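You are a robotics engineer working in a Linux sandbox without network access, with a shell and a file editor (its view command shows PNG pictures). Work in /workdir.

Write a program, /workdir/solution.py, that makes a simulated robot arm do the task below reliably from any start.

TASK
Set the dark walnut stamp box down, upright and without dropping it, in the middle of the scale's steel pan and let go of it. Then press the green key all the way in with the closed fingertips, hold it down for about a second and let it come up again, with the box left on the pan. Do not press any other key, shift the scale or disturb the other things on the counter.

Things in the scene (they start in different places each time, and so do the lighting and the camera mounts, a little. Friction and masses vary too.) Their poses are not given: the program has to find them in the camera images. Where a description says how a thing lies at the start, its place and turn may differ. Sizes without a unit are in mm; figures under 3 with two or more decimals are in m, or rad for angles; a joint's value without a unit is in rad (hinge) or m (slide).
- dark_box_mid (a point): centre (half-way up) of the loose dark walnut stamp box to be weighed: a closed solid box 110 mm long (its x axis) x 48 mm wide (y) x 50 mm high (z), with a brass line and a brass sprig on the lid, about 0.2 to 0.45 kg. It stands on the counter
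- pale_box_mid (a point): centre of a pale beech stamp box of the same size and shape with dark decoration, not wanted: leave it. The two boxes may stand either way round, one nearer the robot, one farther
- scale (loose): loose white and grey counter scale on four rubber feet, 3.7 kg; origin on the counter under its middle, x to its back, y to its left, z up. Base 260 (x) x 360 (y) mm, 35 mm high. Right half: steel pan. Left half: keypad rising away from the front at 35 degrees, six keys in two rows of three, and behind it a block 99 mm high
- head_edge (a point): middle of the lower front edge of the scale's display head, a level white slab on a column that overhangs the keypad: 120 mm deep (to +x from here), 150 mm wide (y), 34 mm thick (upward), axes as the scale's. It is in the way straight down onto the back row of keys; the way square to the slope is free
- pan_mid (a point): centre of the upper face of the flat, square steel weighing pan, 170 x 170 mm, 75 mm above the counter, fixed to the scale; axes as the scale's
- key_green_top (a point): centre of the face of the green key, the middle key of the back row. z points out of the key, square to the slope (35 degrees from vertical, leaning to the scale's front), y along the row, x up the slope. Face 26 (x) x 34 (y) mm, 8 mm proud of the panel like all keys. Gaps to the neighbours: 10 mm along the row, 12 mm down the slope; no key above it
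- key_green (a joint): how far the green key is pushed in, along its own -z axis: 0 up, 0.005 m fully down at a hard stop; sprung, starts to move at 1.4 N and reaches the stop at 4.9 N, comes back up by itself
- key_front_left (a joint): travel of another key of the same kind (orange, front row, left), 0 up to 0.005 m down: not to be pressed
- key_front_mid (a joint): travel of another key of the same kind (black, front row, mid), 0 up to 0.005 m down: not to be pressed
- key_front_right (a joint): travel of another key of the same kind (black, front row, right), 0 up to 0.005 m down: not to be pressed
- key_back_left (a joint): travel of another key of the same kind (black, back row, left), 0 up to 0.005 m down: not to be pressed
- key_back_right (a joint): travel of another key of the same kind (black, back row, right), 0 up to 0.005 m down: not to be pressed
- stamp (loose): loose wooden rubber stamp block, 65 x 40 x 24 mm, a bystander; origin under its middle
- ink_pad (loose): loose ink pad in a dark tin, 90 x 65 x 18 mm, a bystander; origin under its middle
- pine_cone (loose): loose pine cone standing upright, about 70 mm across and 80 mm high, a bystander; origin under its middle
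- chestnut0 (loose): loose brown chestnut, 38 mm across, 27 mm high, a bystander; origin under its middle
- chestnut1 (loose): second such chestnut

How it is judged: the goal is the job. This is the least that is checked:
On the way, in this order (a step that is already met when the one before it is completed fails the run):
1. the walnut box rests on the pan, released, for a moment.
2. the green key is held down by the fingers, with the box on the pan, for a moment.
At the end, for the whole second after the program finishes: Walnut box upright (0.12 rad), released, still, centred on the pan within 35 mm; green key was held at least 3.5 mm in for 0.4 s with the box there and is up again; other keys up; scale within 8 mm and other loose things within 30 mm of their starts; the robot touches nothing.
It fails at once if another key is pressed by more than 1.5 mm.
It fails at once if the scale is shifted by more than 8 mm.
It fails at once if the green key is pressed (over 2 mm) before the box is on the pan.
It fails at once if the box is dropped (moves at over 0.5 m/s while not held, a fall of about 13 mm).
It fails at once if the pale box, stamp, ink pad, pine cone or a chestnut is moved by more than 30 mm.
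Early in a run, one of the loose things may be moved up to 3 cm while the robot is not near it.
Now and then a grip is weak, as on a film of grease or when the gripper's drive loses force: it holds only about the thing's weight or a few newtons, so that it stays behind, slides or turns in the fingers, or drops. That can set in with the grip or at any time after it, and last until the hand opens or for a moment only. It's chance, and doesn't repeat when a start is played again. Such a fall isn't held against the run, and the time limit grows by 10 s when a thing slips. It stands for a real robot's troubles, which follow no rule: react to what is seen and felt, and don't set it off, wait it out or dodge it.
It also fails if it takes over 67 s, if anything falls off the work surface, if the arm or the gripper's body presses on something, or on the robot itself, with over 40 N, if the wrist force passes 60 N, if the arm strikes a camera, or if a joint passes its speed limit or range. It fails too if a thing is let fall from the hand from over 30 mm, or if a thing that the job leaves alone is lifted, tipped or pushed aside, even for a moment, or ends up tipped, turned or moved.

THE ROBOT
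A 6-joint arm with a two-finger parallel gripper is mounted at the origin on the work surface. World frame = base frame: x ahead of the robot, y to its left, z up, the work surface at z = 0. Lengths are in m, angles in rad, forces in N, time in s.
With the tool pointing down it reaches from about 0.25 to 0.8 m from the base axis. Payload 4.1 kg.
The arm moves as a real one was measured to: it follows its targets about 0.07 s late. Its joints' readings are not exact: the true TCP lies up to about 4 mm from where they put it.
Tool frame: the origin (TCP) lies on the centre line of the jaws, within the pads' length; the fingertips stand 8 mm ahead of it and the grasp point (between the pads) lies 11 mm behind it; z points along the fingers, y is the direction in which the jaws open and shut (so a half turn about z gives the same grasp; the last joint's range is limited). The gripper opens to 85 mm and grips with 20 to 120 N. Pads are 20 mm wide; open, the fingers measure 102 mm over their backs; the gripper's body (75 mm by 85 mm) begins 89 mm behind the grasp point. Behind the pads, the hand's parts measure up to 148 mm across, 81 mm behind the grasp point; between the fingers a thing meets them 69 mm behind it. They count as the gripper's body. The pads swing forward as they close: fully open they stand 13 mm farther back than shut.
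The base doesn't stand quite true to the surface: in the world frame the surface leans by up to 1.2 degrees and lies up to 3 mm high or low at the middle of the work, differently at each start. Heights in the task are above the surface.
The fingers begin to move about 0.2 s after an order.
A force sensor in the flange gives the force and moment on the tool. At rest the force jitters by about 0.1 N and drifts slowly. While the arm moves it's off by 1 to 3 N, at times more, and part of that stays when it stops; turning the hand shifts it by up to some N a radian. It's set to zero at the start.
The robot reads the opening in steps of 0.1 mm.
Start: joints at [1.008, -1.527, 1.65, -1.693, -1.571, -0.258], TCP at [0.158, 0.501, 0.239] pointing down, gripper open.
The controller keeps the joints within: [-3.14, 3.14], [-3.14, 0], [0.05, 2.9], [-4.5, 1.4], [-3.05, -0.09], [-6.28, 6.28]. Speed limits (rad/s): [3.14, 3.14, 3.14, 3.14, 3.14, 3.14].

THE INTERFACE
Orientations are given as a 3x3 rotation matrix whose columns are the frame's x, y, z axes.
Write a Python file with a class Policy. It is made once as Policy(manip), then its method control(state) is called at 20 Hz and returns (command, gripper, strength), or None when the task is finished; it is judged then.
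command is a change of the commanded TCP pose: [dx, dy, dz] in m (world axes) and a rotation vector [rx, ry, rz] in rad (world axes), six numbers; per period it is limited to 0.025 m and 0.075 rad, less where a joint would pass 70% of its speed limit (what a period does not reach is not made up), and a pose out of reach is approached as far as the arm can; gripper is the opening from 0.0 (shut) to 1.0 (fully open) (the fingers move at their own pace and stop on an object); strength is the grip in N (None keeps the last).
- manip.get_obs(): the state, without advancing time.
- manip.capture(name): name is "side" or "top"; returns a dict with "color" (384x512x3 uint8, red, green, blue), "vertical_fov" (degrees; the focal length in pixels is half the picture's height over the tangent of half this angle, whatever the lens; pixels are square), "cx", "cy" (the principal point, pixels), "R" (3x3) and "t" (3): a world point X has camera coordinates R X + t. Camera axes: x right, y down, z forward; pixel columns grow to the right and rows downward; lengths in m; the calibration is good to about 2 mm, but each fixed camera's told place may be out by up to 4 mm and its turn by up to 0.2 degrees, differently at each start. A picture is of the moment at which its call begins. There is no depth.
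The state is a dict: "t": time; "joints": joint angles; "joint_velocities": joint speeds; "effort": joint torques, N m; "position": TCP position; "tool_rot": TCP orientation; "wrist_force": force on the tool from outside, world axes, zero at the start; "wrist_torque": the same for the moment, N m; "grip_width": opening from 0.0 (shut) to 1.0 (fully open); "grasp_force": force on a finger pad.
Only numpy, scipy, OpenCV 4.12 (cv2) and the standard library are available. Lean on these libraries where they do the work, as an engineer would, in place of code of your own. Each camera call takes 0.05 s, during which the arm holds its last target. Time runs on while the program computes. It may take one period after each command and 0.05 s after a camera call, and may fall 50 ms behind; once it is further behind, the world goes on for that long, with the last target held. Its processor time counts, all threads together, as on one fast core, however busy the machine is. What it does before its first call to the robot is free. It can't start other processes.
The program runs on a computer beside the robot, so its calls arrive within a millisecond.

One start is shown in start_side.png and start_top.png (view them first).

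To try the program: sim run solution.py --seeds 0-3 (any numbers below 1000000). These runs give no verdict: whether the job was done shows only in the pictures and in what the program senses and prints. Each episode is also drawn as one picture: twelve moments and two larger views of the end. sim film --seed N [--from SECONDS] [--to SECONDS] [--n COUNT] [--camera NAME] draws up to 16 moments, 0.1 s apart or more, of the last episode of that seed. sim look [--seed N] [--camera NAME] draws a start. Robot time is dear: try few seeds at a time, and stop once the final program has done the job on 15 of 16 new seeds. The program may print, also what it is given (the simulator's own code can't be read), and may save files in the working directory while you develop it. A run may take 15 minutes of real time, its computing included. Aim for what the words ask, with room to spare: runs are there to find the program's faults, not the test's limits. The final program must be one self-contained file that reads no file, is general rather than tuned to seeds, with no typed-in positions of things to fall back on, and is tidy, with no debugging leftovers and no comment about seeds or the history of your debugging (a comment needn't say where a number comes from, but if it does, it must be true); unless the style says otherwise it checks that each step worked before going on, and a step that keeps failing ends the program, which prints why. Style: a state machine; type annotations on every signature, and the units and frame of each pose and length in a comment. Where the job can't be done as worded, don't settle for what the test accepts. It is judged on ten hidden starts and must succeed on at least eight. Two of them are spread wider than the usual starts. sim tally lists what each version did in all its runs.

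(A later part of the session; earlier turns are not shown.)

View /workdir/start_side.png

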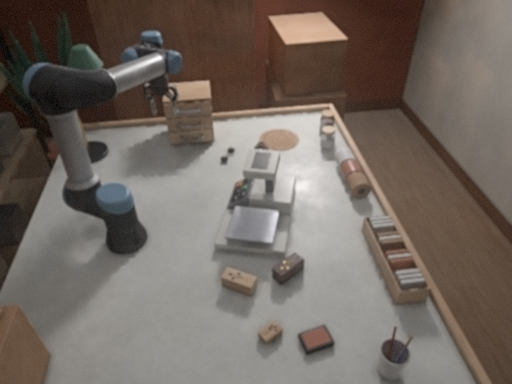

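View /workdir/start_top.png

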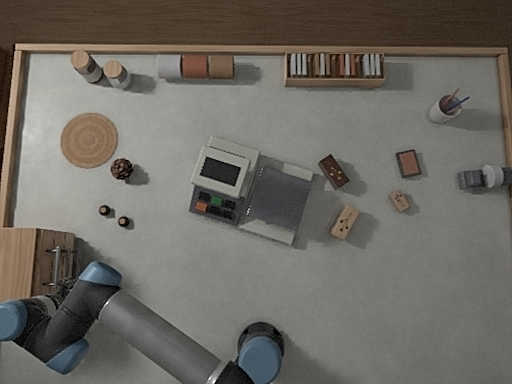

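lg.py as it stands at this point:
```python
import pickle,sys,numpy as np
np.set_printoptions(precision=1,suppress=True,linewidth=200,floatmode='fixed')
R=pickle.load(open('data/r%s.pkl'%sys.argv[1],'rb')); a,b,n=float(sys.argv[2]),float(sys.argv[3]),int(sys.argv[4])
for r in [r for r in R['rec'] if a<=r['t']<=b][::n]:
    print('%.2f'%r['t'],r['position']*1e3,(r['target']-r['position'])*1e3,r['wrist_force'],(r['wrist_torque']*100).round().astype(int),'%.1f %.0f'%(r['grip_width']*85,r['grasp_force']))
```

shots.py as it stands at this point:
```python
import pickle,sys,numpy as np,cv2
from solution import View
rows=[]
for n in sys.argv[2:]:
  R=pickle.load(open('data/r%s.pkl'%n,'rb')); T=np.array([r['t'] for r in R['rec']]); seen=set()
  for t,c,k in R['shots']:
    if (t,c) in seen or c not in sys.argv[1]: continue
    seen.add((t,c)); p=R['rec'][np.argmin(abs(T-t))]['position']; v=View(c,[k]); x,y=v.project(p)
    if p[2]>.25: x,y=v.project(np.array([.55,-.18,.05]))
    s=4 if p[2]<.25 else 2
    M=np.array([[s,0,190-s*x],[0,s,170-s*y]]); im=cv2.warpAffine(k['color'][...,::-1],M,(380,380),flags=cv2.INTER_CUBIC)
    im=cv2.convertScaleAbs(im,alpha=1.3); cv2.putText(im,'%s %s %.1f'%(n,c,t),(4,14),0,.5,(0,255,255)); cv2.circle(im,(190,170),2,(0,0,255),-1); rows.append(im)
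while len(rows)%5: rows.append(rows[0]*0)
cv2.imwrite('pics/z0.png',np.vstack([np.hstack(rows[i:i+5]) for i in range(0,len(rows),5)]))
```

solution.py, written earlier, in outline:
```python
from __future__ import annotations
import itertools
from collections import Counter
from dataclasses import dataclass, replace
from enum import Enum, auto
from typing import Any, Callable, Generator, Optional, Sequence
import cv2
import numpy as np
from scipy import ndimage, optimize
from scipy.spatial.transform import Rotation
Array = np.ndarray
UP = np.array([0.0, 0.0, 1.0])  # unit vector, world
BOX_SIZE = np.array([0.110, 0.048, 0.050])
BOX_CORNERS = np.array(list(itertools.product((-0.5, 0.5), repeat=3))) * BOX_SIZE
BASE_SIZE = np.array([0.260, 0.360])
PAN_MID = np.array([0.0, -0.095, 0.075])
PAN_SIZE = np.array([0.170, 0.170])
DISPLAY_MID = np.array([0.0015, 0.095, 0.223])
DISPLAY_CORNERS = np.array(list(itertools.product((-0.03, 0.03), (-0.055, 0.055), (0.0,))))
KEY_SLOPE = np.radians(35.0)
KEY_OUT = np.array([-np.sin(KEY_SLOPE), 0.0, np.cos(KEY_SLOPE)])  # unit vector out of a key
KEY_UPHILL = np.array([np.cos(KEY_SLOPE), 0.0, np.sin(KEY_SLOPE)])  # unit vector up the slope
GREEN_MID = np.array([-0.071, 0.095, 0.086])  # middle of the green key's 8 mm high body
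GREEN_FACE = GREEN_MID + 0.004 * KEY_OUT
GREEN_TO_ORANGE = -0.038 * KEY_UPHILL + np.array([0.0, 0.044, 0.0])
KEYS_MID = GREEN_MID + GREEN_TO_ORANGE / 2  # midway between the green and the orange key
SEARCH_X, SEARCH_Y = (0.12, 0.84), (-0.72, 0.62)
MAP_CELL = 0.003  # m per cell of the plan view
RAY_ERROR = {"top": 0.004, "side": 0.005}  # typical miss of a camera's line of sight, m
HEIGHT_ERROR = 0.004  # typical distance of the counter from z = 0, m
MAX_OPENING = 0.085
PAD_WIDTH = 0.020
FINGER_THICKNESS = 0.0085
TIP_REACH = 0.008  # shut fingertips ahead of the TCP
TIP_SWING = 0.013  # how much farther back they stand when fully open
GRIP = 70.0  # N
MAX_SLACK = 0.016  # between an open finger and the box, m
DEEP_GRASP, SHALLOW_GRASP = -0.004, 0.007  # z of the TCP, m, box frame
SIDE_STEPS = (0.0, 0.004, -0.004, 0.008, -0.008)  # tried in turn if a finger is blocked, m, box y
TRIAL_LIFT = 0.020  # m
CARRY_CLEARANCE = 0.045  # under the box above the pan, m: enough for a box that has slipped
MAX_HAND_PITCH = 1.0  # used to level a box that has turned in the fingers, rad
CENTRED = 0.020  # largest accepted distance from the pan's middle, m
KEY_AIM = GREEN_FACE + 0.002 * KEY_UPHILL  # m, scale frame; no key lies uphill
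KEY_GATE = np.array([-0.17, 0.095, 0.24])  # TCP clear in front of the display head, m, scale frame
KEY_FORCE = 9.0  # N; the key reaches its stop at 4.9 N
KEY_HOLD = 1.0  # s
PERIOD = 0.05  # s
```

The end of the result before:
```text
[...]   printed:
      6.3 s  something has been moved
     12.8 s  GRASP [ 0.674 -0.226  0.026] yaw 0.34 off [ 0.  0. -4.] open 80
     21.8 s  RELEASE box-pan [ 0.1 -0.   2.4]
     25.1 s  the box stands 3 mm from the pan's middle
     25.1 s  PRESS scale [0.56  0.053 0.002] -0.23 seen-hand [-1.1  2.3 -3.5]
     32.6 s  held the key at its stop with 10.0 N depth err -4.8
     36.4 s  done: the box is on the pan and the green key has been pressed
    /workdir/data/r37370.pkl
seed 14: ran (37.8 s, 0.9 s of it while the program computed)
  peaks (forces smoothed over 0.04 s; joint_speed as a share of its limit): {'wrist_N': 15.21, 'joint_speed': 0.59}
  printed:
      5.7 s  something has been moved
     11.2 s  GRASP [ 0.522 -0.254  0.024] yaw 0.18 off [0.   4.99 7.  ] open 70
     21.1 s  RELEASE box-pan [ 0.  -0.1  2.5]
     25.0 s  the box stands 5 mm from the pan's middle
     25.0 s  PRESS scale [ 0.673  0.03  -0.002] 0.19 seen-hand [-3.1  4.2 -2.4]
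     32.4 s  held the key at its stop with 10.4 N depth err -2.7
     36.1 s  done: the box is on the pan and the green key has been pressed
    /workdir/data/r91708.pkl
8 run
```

```bash
cd /workdir; python3 lg.py 95424 8.8 13 2; python3 shots.py side 95424; sim film --seed 5 --from 2.5 --to 13 --n 16 --camera side
```

View /workdir/pics/z0.png

```text
8.82 [ 448.3 -331.1   24.1] [-0.0  0.0 -2.2] [ 2.9 -1.7  1.1] [ -6 -16  -8] 80.0 0
8.92 [ 448.3 -331.2   22.1] [-0.0  0.0 -2.2] [ 3.3 -1.9  0.4] [-11 -19  -8] 80.0 0
9.02 [ 448.3 -331.1   20.2] [ 0.0  0.0 -0.8] [ 2.8 -1.6  0.3] [ -9 -18  -8] 80.0 0
9.12 [ 448.2 -331.1   19.3] [ 0.0 -0.1  0.0] [ 3.5 -1.2  0.8] [ -4 -19 -11] 80.0 0
9.22 [ 448.3 -331.1   19.4] [0.0 0.0 0.0] [ 3.5 -1.4  0.6] [ -5 -21 -12] 80.0 0
9.32 [ 448.3 -331.2   19.4] [-0.0  0.0 -0.0] [ 3.4 -1.2  0.5] [ -4 -20 -11] 66.6 0
9.42 [ 448.3 -331.1   19.4] [-0.0 -0.0 -0.0] [5.3 1.6 2.1] [ 56 -53 -12] 51.7 1
9.52 [ 448.8 -331.7   20.2] [-0.5  0.5 -0.9] [ 3.0 -1.7 11.5] [20 -8 -6] 44.8 70
9.62 [ 448.8 -331.7   20.2] [-0.5  0.5  0.1] [ 3.0 -1.7 11.5] [ 22 -10  -7] 44.8 70
9.77 [ 448.4 -331.3   20.7] [-0.1  0.1  6.5] [ 3.4 -2.0 -3.3] [ -7 -25  -9] 44.7 71
9.87 [ 448.0 -330.8   25.9] [ 0.2 -0.3  9.7] [ 3.1 -1.4 -3.4] [-12 -27  -9] 44.7 71
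9.97 [ 448.2 -331.0   34.2] [ 0.1 -0.1  5.2] [ 3.2 -1.7 -3.2] [-14 -30  -9] 44.7 71
10.07 [ 448.3 -331.1   38.9] [-0.0 -0.0  0.5] [ 3.7 -1.6 -2.3] [-13 -31 -11] 44.7 71
10.17 [ 448.2 -331.1   39.3] [ 0.1 -0.1  0.1] [ 3.7 -1.5 -3.8] [-13 -33 -11] 44.7 71
10.32 [ 448.2 -331.0   39.1] [ 0.1 -0.2  0.2] [ 3.8 -1.8 -3.8] [-14 -34 -11] 44.7 71
10.42 [ 448.2 -331.0   39.1] [ 0.1 -0.1 -0.3] [ 4.1 -1.6 -3.8] [-14 -34 -11] 44.7 71
10.52 [ 448.2 -331.0   38.8] [ 0.1 -0.1 -0.9] [ 3.5 -1.1 -3.7] [-12 -33 -12] 44.7 71
10.62 [ 448.2 -331.0   37.8] [ 0.1 -0.2 -0.9] [ 3.8 -1.4 -3.5] [-13 -31 -10] 44.7 71
10.72 [ 448.2 -331.0   36.8] [ 0.1 -0.2 -0.9] [ 3.9 -1.9 -2.9] [-11 -31 -11] 44.7 71
10.82 [ 448.2 -331.0   35.7] [ 0.1 -0.2 -0.8] [ 3.5 -1.4 -2.4] [ -8 -29 -11] 44.7 71
10.92 [ 448.2 -331.0   34.8] [ 0.1 -0.2 -0.9] [ 3.2 -1.6 -2.0] [ -8 -27 -10] 44.7 71
11.02 [ 448.2 -331.0   33.8] [ 0.1 -0.2 -0.9] [ 3.1 -1.7 -2.4] [-10 -28  -8] 44.7 71
11.12 [ 448.2 -331.0   32.8] [ 0.1 -0.2 -0.9] [ 3.9 -1.7 -2.4] [-11 -31 -11] 44.7 71
11.22 [ 448.2 -331.0   31.8] [ 0.1 -0.1 -0.9] [ 3.8 -1.8 -2.7] [-10 -30 -11] 44.7 71
11.32 [ 448.2 -330.9   30.7] [ 0.1 -0.2 -0.9] [ 4.1 -1.5 -2.8] [ -9 -31 -12] 44.7 71
11.42 [ 448.2 -331.0   29.7] [ 0.1 -0.2 -0.9] [ 3.9 -1.0 -2.8] [ -8 -31 -12] 44.7 71
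11.52 [ 448.2 -331.0   28.8] [ 0.1 -0.2 -0.9] [ 3.5 -1.4 -2.8] [-10 -28 -10] 44.7 71
11.62 [ 448.2 -331.0   27.7] [ 0.1 -0.2 -0.8] [ 3.9 -1.0 -2.2] [ -7 -28 -12] 44.7 71
11.72 [ 448.1 -331.0   26.8] [ 0.1 -0.1 -0.9] [ 3.1 -1.5 -2.0] [ -6 -26 -10] 44.7 71
11.82 [ 448.2 -331.0   25.8] [ 0.1 -0.2 -0.9] [ 2.5 -1.8 -2.5] [ -6 -22  -7] 44.7 71
11.92 [ 448.2 -331.0   24.8] [ 0.1 -0.2 -0.9] [ 2.9 -1.9 -2.6] [ -9 -26  -9] 44.7 71
12.02 [ 448.2 -331.0   23.8] [ 0.1 -0.1 -0.9] [ 3.4 -1.5 -2.2] [ -6 -28  -9] 44.7 71
12.12 [ 448.2 -331.0   22.8] [ 0.1 -0.2 -0.9] [ 4.1 -1.7 -2.5] [-12 -30 -10] 44.7 71
12.22 [ 448.2 -330.9   21.7] [ 0.1 -0.2 -0.9] [ 4.0 -1.2 -2.4] [ -7 -30 -12] 44.7 71
12.32 [ 448.2 -331.0   20.8] [ 0.1 -0.1 -0.9] [ 2.8 -1.5 -2.7] [-12 -25  -7] 44.7 71
12.42 [ 448.4 -331.3   20.3] [-0.1  0.1 -0.6] [ 1.9 -0.2 10.1] [64 29 -9] 44.7 72
12.52 [ 448.5 -331.4   20.3] [-0.2  0.3 -0.6] [ 1.6 -0.2  9.7] [68 30 -9] 44.7 72
12.62 [ 448.5 -331.4   20.3] [-0.3  0.3 -0.6] [ 2.0 -0.2  9.4] [65 28 -8] 44.7 72
12.72 [ 448.3 -331.1   19.8] [ 0.0 -0.0 -0.0] [ 3.3 -1.7  0.3] [-10 -19  -8] 58.2 0
12.82 [ 448.3 -331.2   19.7] [ 0.0  0.0 -0.0] [ 3.4 -1.4  0.4] [ -8 -19  -9] 73.1 0
12.92 [ 448.3 -331.1   19.8] [-0.0  0.0 -0.0] [ 3.2 -1.9  0.4] [ -9 -19  -9] 80.0 0
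picture: /workdir/pics/part_0_5.png
```

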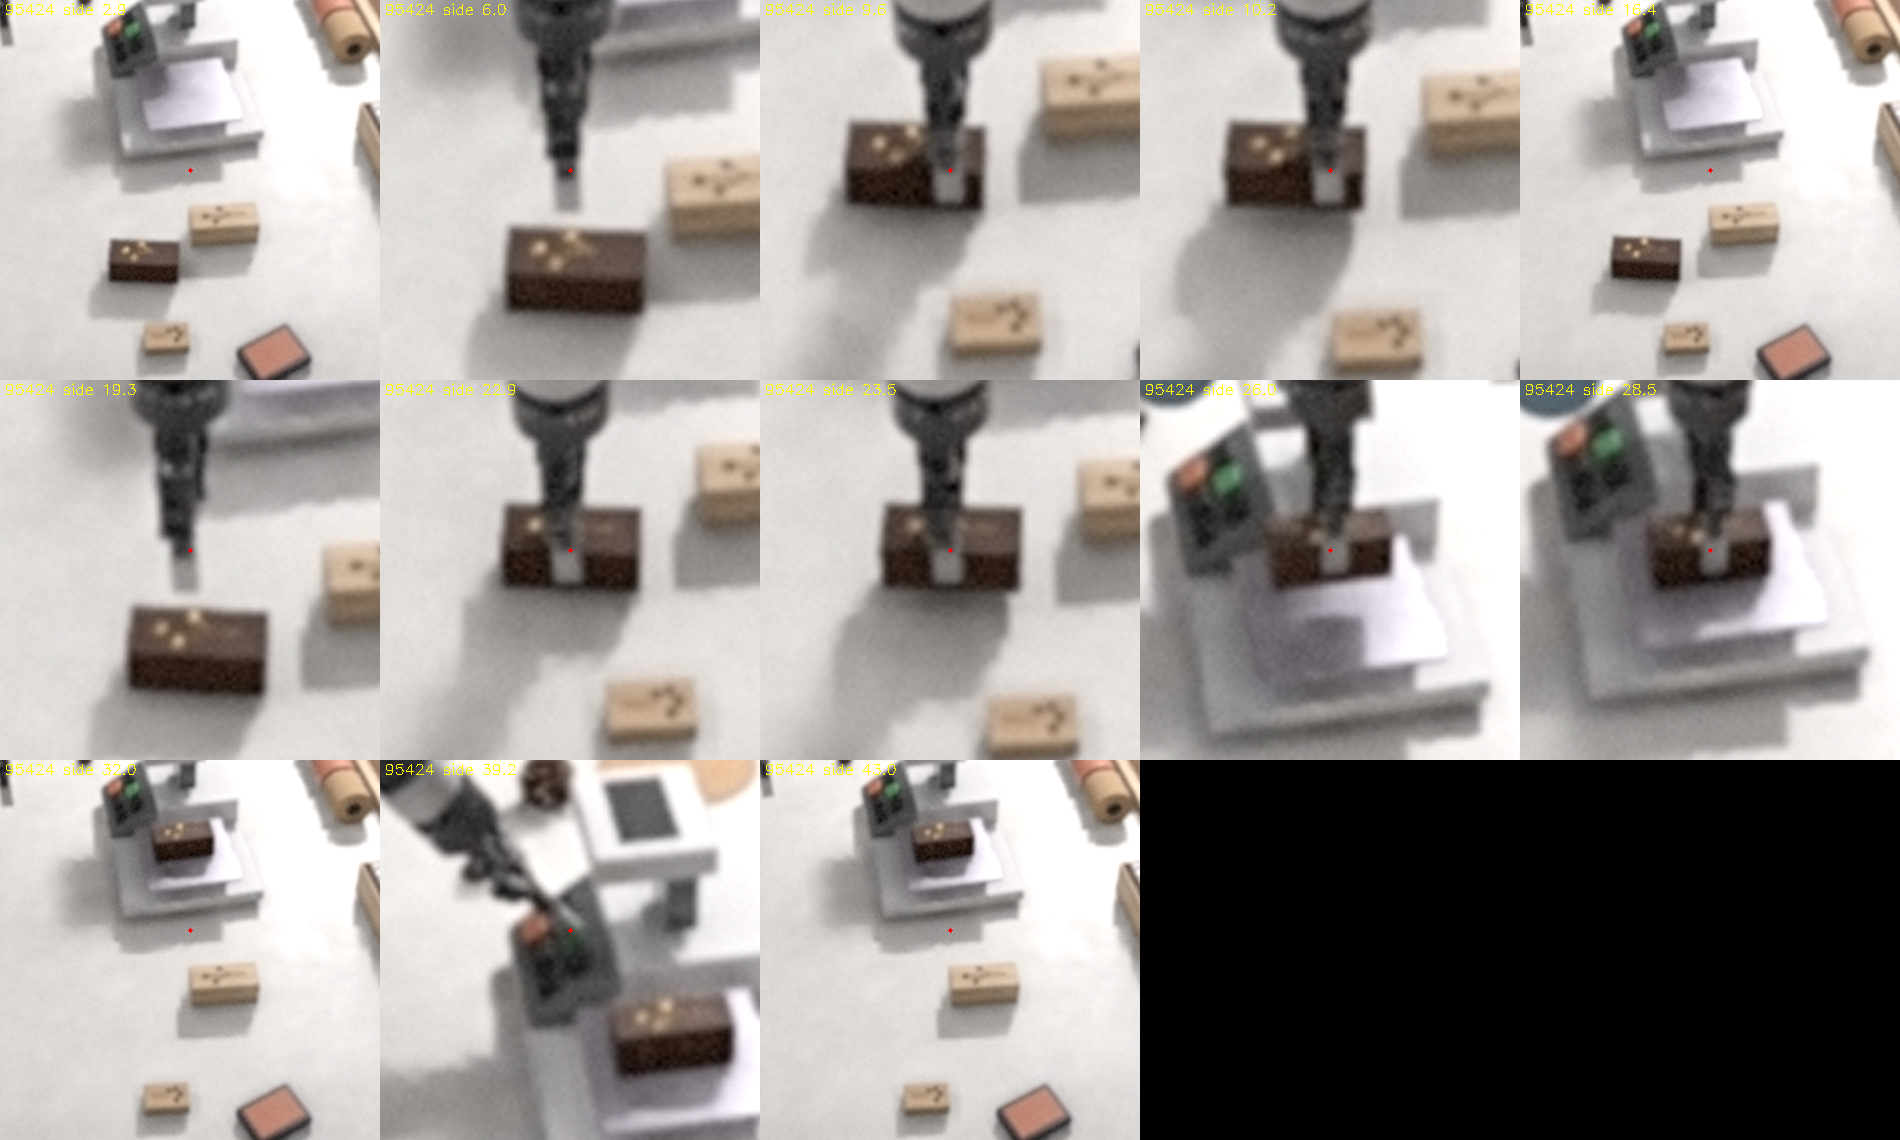

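```bash
cd /workdir; sim film --seed 5 --from 5.8 --to 7.3 --n 16 --camera side; python3 lg.py 95424 5.8 7.4 2
```

```bash
cd /workdir; cat > t4.py <<'E'
import pickle,glob
from solution import *
np.set_printoptions(precision=1,suppress=True,linewidth=200)
for f in sorted(glob.glob('data/r*.pkl')):
    R=pickle.load(open(f,'rb'))
    if 'sl' not in R: continue
    V={}
    for t,c,k in R['shots']: V.setdefault((t,c),[]).append(k)
    ts=sorted({t for t,c in V})
    top,side=View('top',V[ts[0],'top']),View('side',V[ts[0],'side']); sc=locate_scale(top,side,sight_scale(top)); b=find_walnut_box(top,side,sc)
    s2=View('side',V[ts[1],'side']); p,_=fit_outline(s2,s2.dark,BOX_CORNERS,b.from_side,.035)
    out=[]
    for cue,off,turn,bias,tcp,tool in R['sl']:
        def con(sl):
            h=Hold(off,Rotation.from_matrix(turn),bias).slipped(*sl); return side.contrast(cue,(h.turn.apply(BOX_CORNERS)+h.offset)@tool.T+tcp+bias)
        sm=np.linspace(-.008,.008,5); u=max(con(p) for p in itertools.product(sm,sm,(-.1,0,.1)))
        sl,best=maximise(con,(np.linspace(-0.021, 0.021, 7), np.linspace(-0.014, 0.035, 8),np.linspace(-1.5, 1.5, 15)))
        out.append('%.2f/%.2f %s'%(best/u,u,sl*[1e3,1e3,100]))
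    print(f,(p.position-b.from_side.position)[:2]*1e3,'%.2f'%(p.yaw-b.from_side.yaw),new_things_near(side,s2,b.pose.position),out)
E
python3 t4.py
```

```text
picture: /workdir/pics/part_1_5.png
5.82 [ 448.1 -330.9  140.5] [ 0.2 -0.2 -2.1] [ 3.0 -2.4  0.2] [ -9 -17  -9] 80.0 0
5.92 [ 448.2 -331.0  138.2] [ 0.1 -0.1  0.2] [ 3.3 -1.5  0.5] [ -7 -19  -9] 80.0 0
6.17 [ 448.3 -331.1  138.2] [-0.0  0.0 -4.5] [ 3.6 -1.2  1.1] [ -5 -20 -11] 80.0 0
6.27 [ 448.4 -331.3  134.4] [ -0.2   0.2 -13.6] [ 3.3 -0.8  0.6] [-11 -21 -10] 80.0 0
6.37 [ 448.5 -331.4  122.5] [ -0.2   0.2 -20.0] [ 3.8 -1.4  0.8] [ -8 -20 -11] 80.0 0
6.47 [ 448.4 -331.3  104.9] [ -0.2   0.2 -21.8] [ 3.8 -2.3  0.1] [ -9 -20 -10] 80.0 0
6.57 [ 448.3 -331.2   85.6] [ -0.0   0.0 -18.5] [ 3.6 -1.9 -0.1] [ -8 -18  -9] 80.0 0
6.67 [ 448.2 -331.0   69.0] [  0.1  -0.1 -11.0] [ 4.8 -1.4  0.2] [ -9 -23 -12] 80.0 0
6.77 [ 448.1 -330.9   59.0] [ 0.2 -0.2 -2.2] [ 2.9 -2.0 -0.5] [ -6 -18 -10] 80.0 0
6.87 [ 448.1 -331.0   56.7] [ 0.2 -0.1  0.2] [ 3.2 -1.6 -0.2] [-11 -17 -10] 80.0 0
6.97 [ 448.3 -331.1   56.8] [0.0 0.0 0.1] [ 3.2 -1.5  0.1] [ -9 -20 -11] 80.0 0
7.07 [ 448.3 -331.1   56.8] [-0.0  0.0  0.0] [ 3.1 -1.5 -0.0] [ -9 -19 -11] 80.0 0
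7.17 [ 448.3 -331.2   56.8] [-0.0  0.0 -1.9] [ 2.7 -1.4  0.7] [ -9 -17  -8] 80.0 0
7.27 [ 448.3 -331.2   55.1] [-0.0  0.0 -2.3] [ 3.5 -2.4  0.4] [-13 -17  -8] 80.0 0
7.37 [ 448.3 -331.1   53.1] [-0.0  0.0 -2.2] [ 3.3 -1.7  0.1] [ -9 -19  -8] 80.0 0
```

```text
data/r06839.pkl [15.4  8.9] -0.02 False ['1.03/0.10 [-1.3 -5.1  1.4]', '1.03/0.12 [-0.  -2.9 -2.4]', '1.03/0.21 [ 2.  -2.1 -4.8]']
data/r11551.pkl [ 17.8 -11. ] -0.02 False ['1.00/0.12 [-0.3 -0.3  0.1]', '1.03/0.13 [  2.4  -4.2 -11.9]', '1.00/0.16 [-0.4  0.2 -1.4]']
data/r16354.pkl [18.2  7.7] 0.02 False ['1.00/0.15 [ 0.  -0.2  1.5]', '1.03/0.20 [ -5.6  -7.2 -15.8]', '1.02/0.18 [ -4.1   2.1 -13.2]']
data/r35397.pkl [-15.1  -8.5] -0.02 False ['1.02/0.18 [ 1.1  3.5 13. ]', '1.02/0.10 [-2.7  1.5 -2.7]', '1.03/0.12 [-1.9  3.4  0.5]']
data/r37370.pkl [  6.5 -21.1] 0.02 False ['1.19/0.07 [  21.1  -26.5 -145.6]', '1.01/0.09 [ 4.5 -4.2 -7.6]', '1.02/0.11 [4.5 1.9 1.5]']
data/r51194.pkl [20.1 -8.5] -0.02 False ['1.02/0.17 [1.2 2.6 3.9]', '1.01/0.14 [-3.2  0.3  8. ]', '1.03/0.19 [-1.9  2.9 20.6]']
data/r53803.pkl [15.2  2.7] -0.02 False ['1.00/0.12 [-0.2  8.7 -0.4]', '1.01/0.13 [-2.8  5.   0.9]', '1.02/0.15 [-2.8  7.7 -0.9]']
data/r72446.pkl [  2.9 -18. ] -0.01 False ['1.00/0.20 [0.4 2.5 7.7]', '1.01/0.23 [ 3.   4.7 -7.8]', '1.02/0.23 [ 1.7  7.  -9.7]']
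data/r91708.pkl [22.1 -5.4] -0.01 False ['1.03/0.12 [4.3 2.3 1.4]', '1.02/0.24 [-1.1 -7.3 -0.9]', '1.01/0.17 [ -4.1  -5.7 -12.4]']
data/r92395.pkl [23.4 -3.7] 0.04 False ['1.01/0.18 [-1.8  2.4 -4.6]', '1.01/0.12 [-5.2 -5.3 -0.4]', '1.03/0.12 [  6.    6.6 120.3]']
data/r95424.pkl [-0.1 -0.1] -0.01 False ['2.70/0.07 [-27.9  -1.8  21.8]', '1.01/0.22 [-0.6  3.4 -9.3]', '1.02/0.21 [-6.2 -3.3 -3.7]', '1.02/0.20 [-6.3 -1.1 -4.5]']
data/r98156.pkl [ 23.2 -10.5] -0.01 False ['1.02/0.17 [ 2.1  0.6 10.4]', '1.01/0.13 [ 0.3  0.8 -2.9]', '1.03/0.12 [ 0.1  3.2 -2.9]']
```

View /workdir/pics/part_1_5.png

```bash
cd /workdir; cat > t5.py <<'E'
import pickle,glob
from solution import *
tiles=[]
for f in sorted(glob.glob('data/r*.pkl')):
    R=pickle.load(open(f,'rb'))
    if 'sl' not in R: continue
    T=np.array([r['t'] for r in R['rec']]); row=[]
    for cue,off,turn,bias,tcp,tool in R['sl'][:2]:
        for t,c,k in R['shots']:
            if c=='side':
                v=View(c,[k])
                if np.array_equal(v.dark+v.warm,cue): break
        x,y=v.project(tcp).astype(int); sl=np.s_[y-35:y+35,x-35:x+35]
        w=ramp(cv2.GaussianBlur(v.warm,(0,0),.8),.02,.06)*ramp(v.light,.9,.75)
        row+=[k['color'][sl][...,::-1],cv2.cvtColor((w[sl]*255).astype('u1'),cv2.COLOR_GRAY2BGR)]
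    tiles.append(cv2.resize(np.hstack(row),None,fx=3,fy=3))
tiles+= [tiles[0]*0]*(len(tiles)%2)
cv2.imwrite('pics/z0.png',np.vstack([np.hstack(tiles[i:i+2]) for i in range(0,len(tiles),2)]))
E
python3 t5.py
```

View /workdir/pics/z0.png

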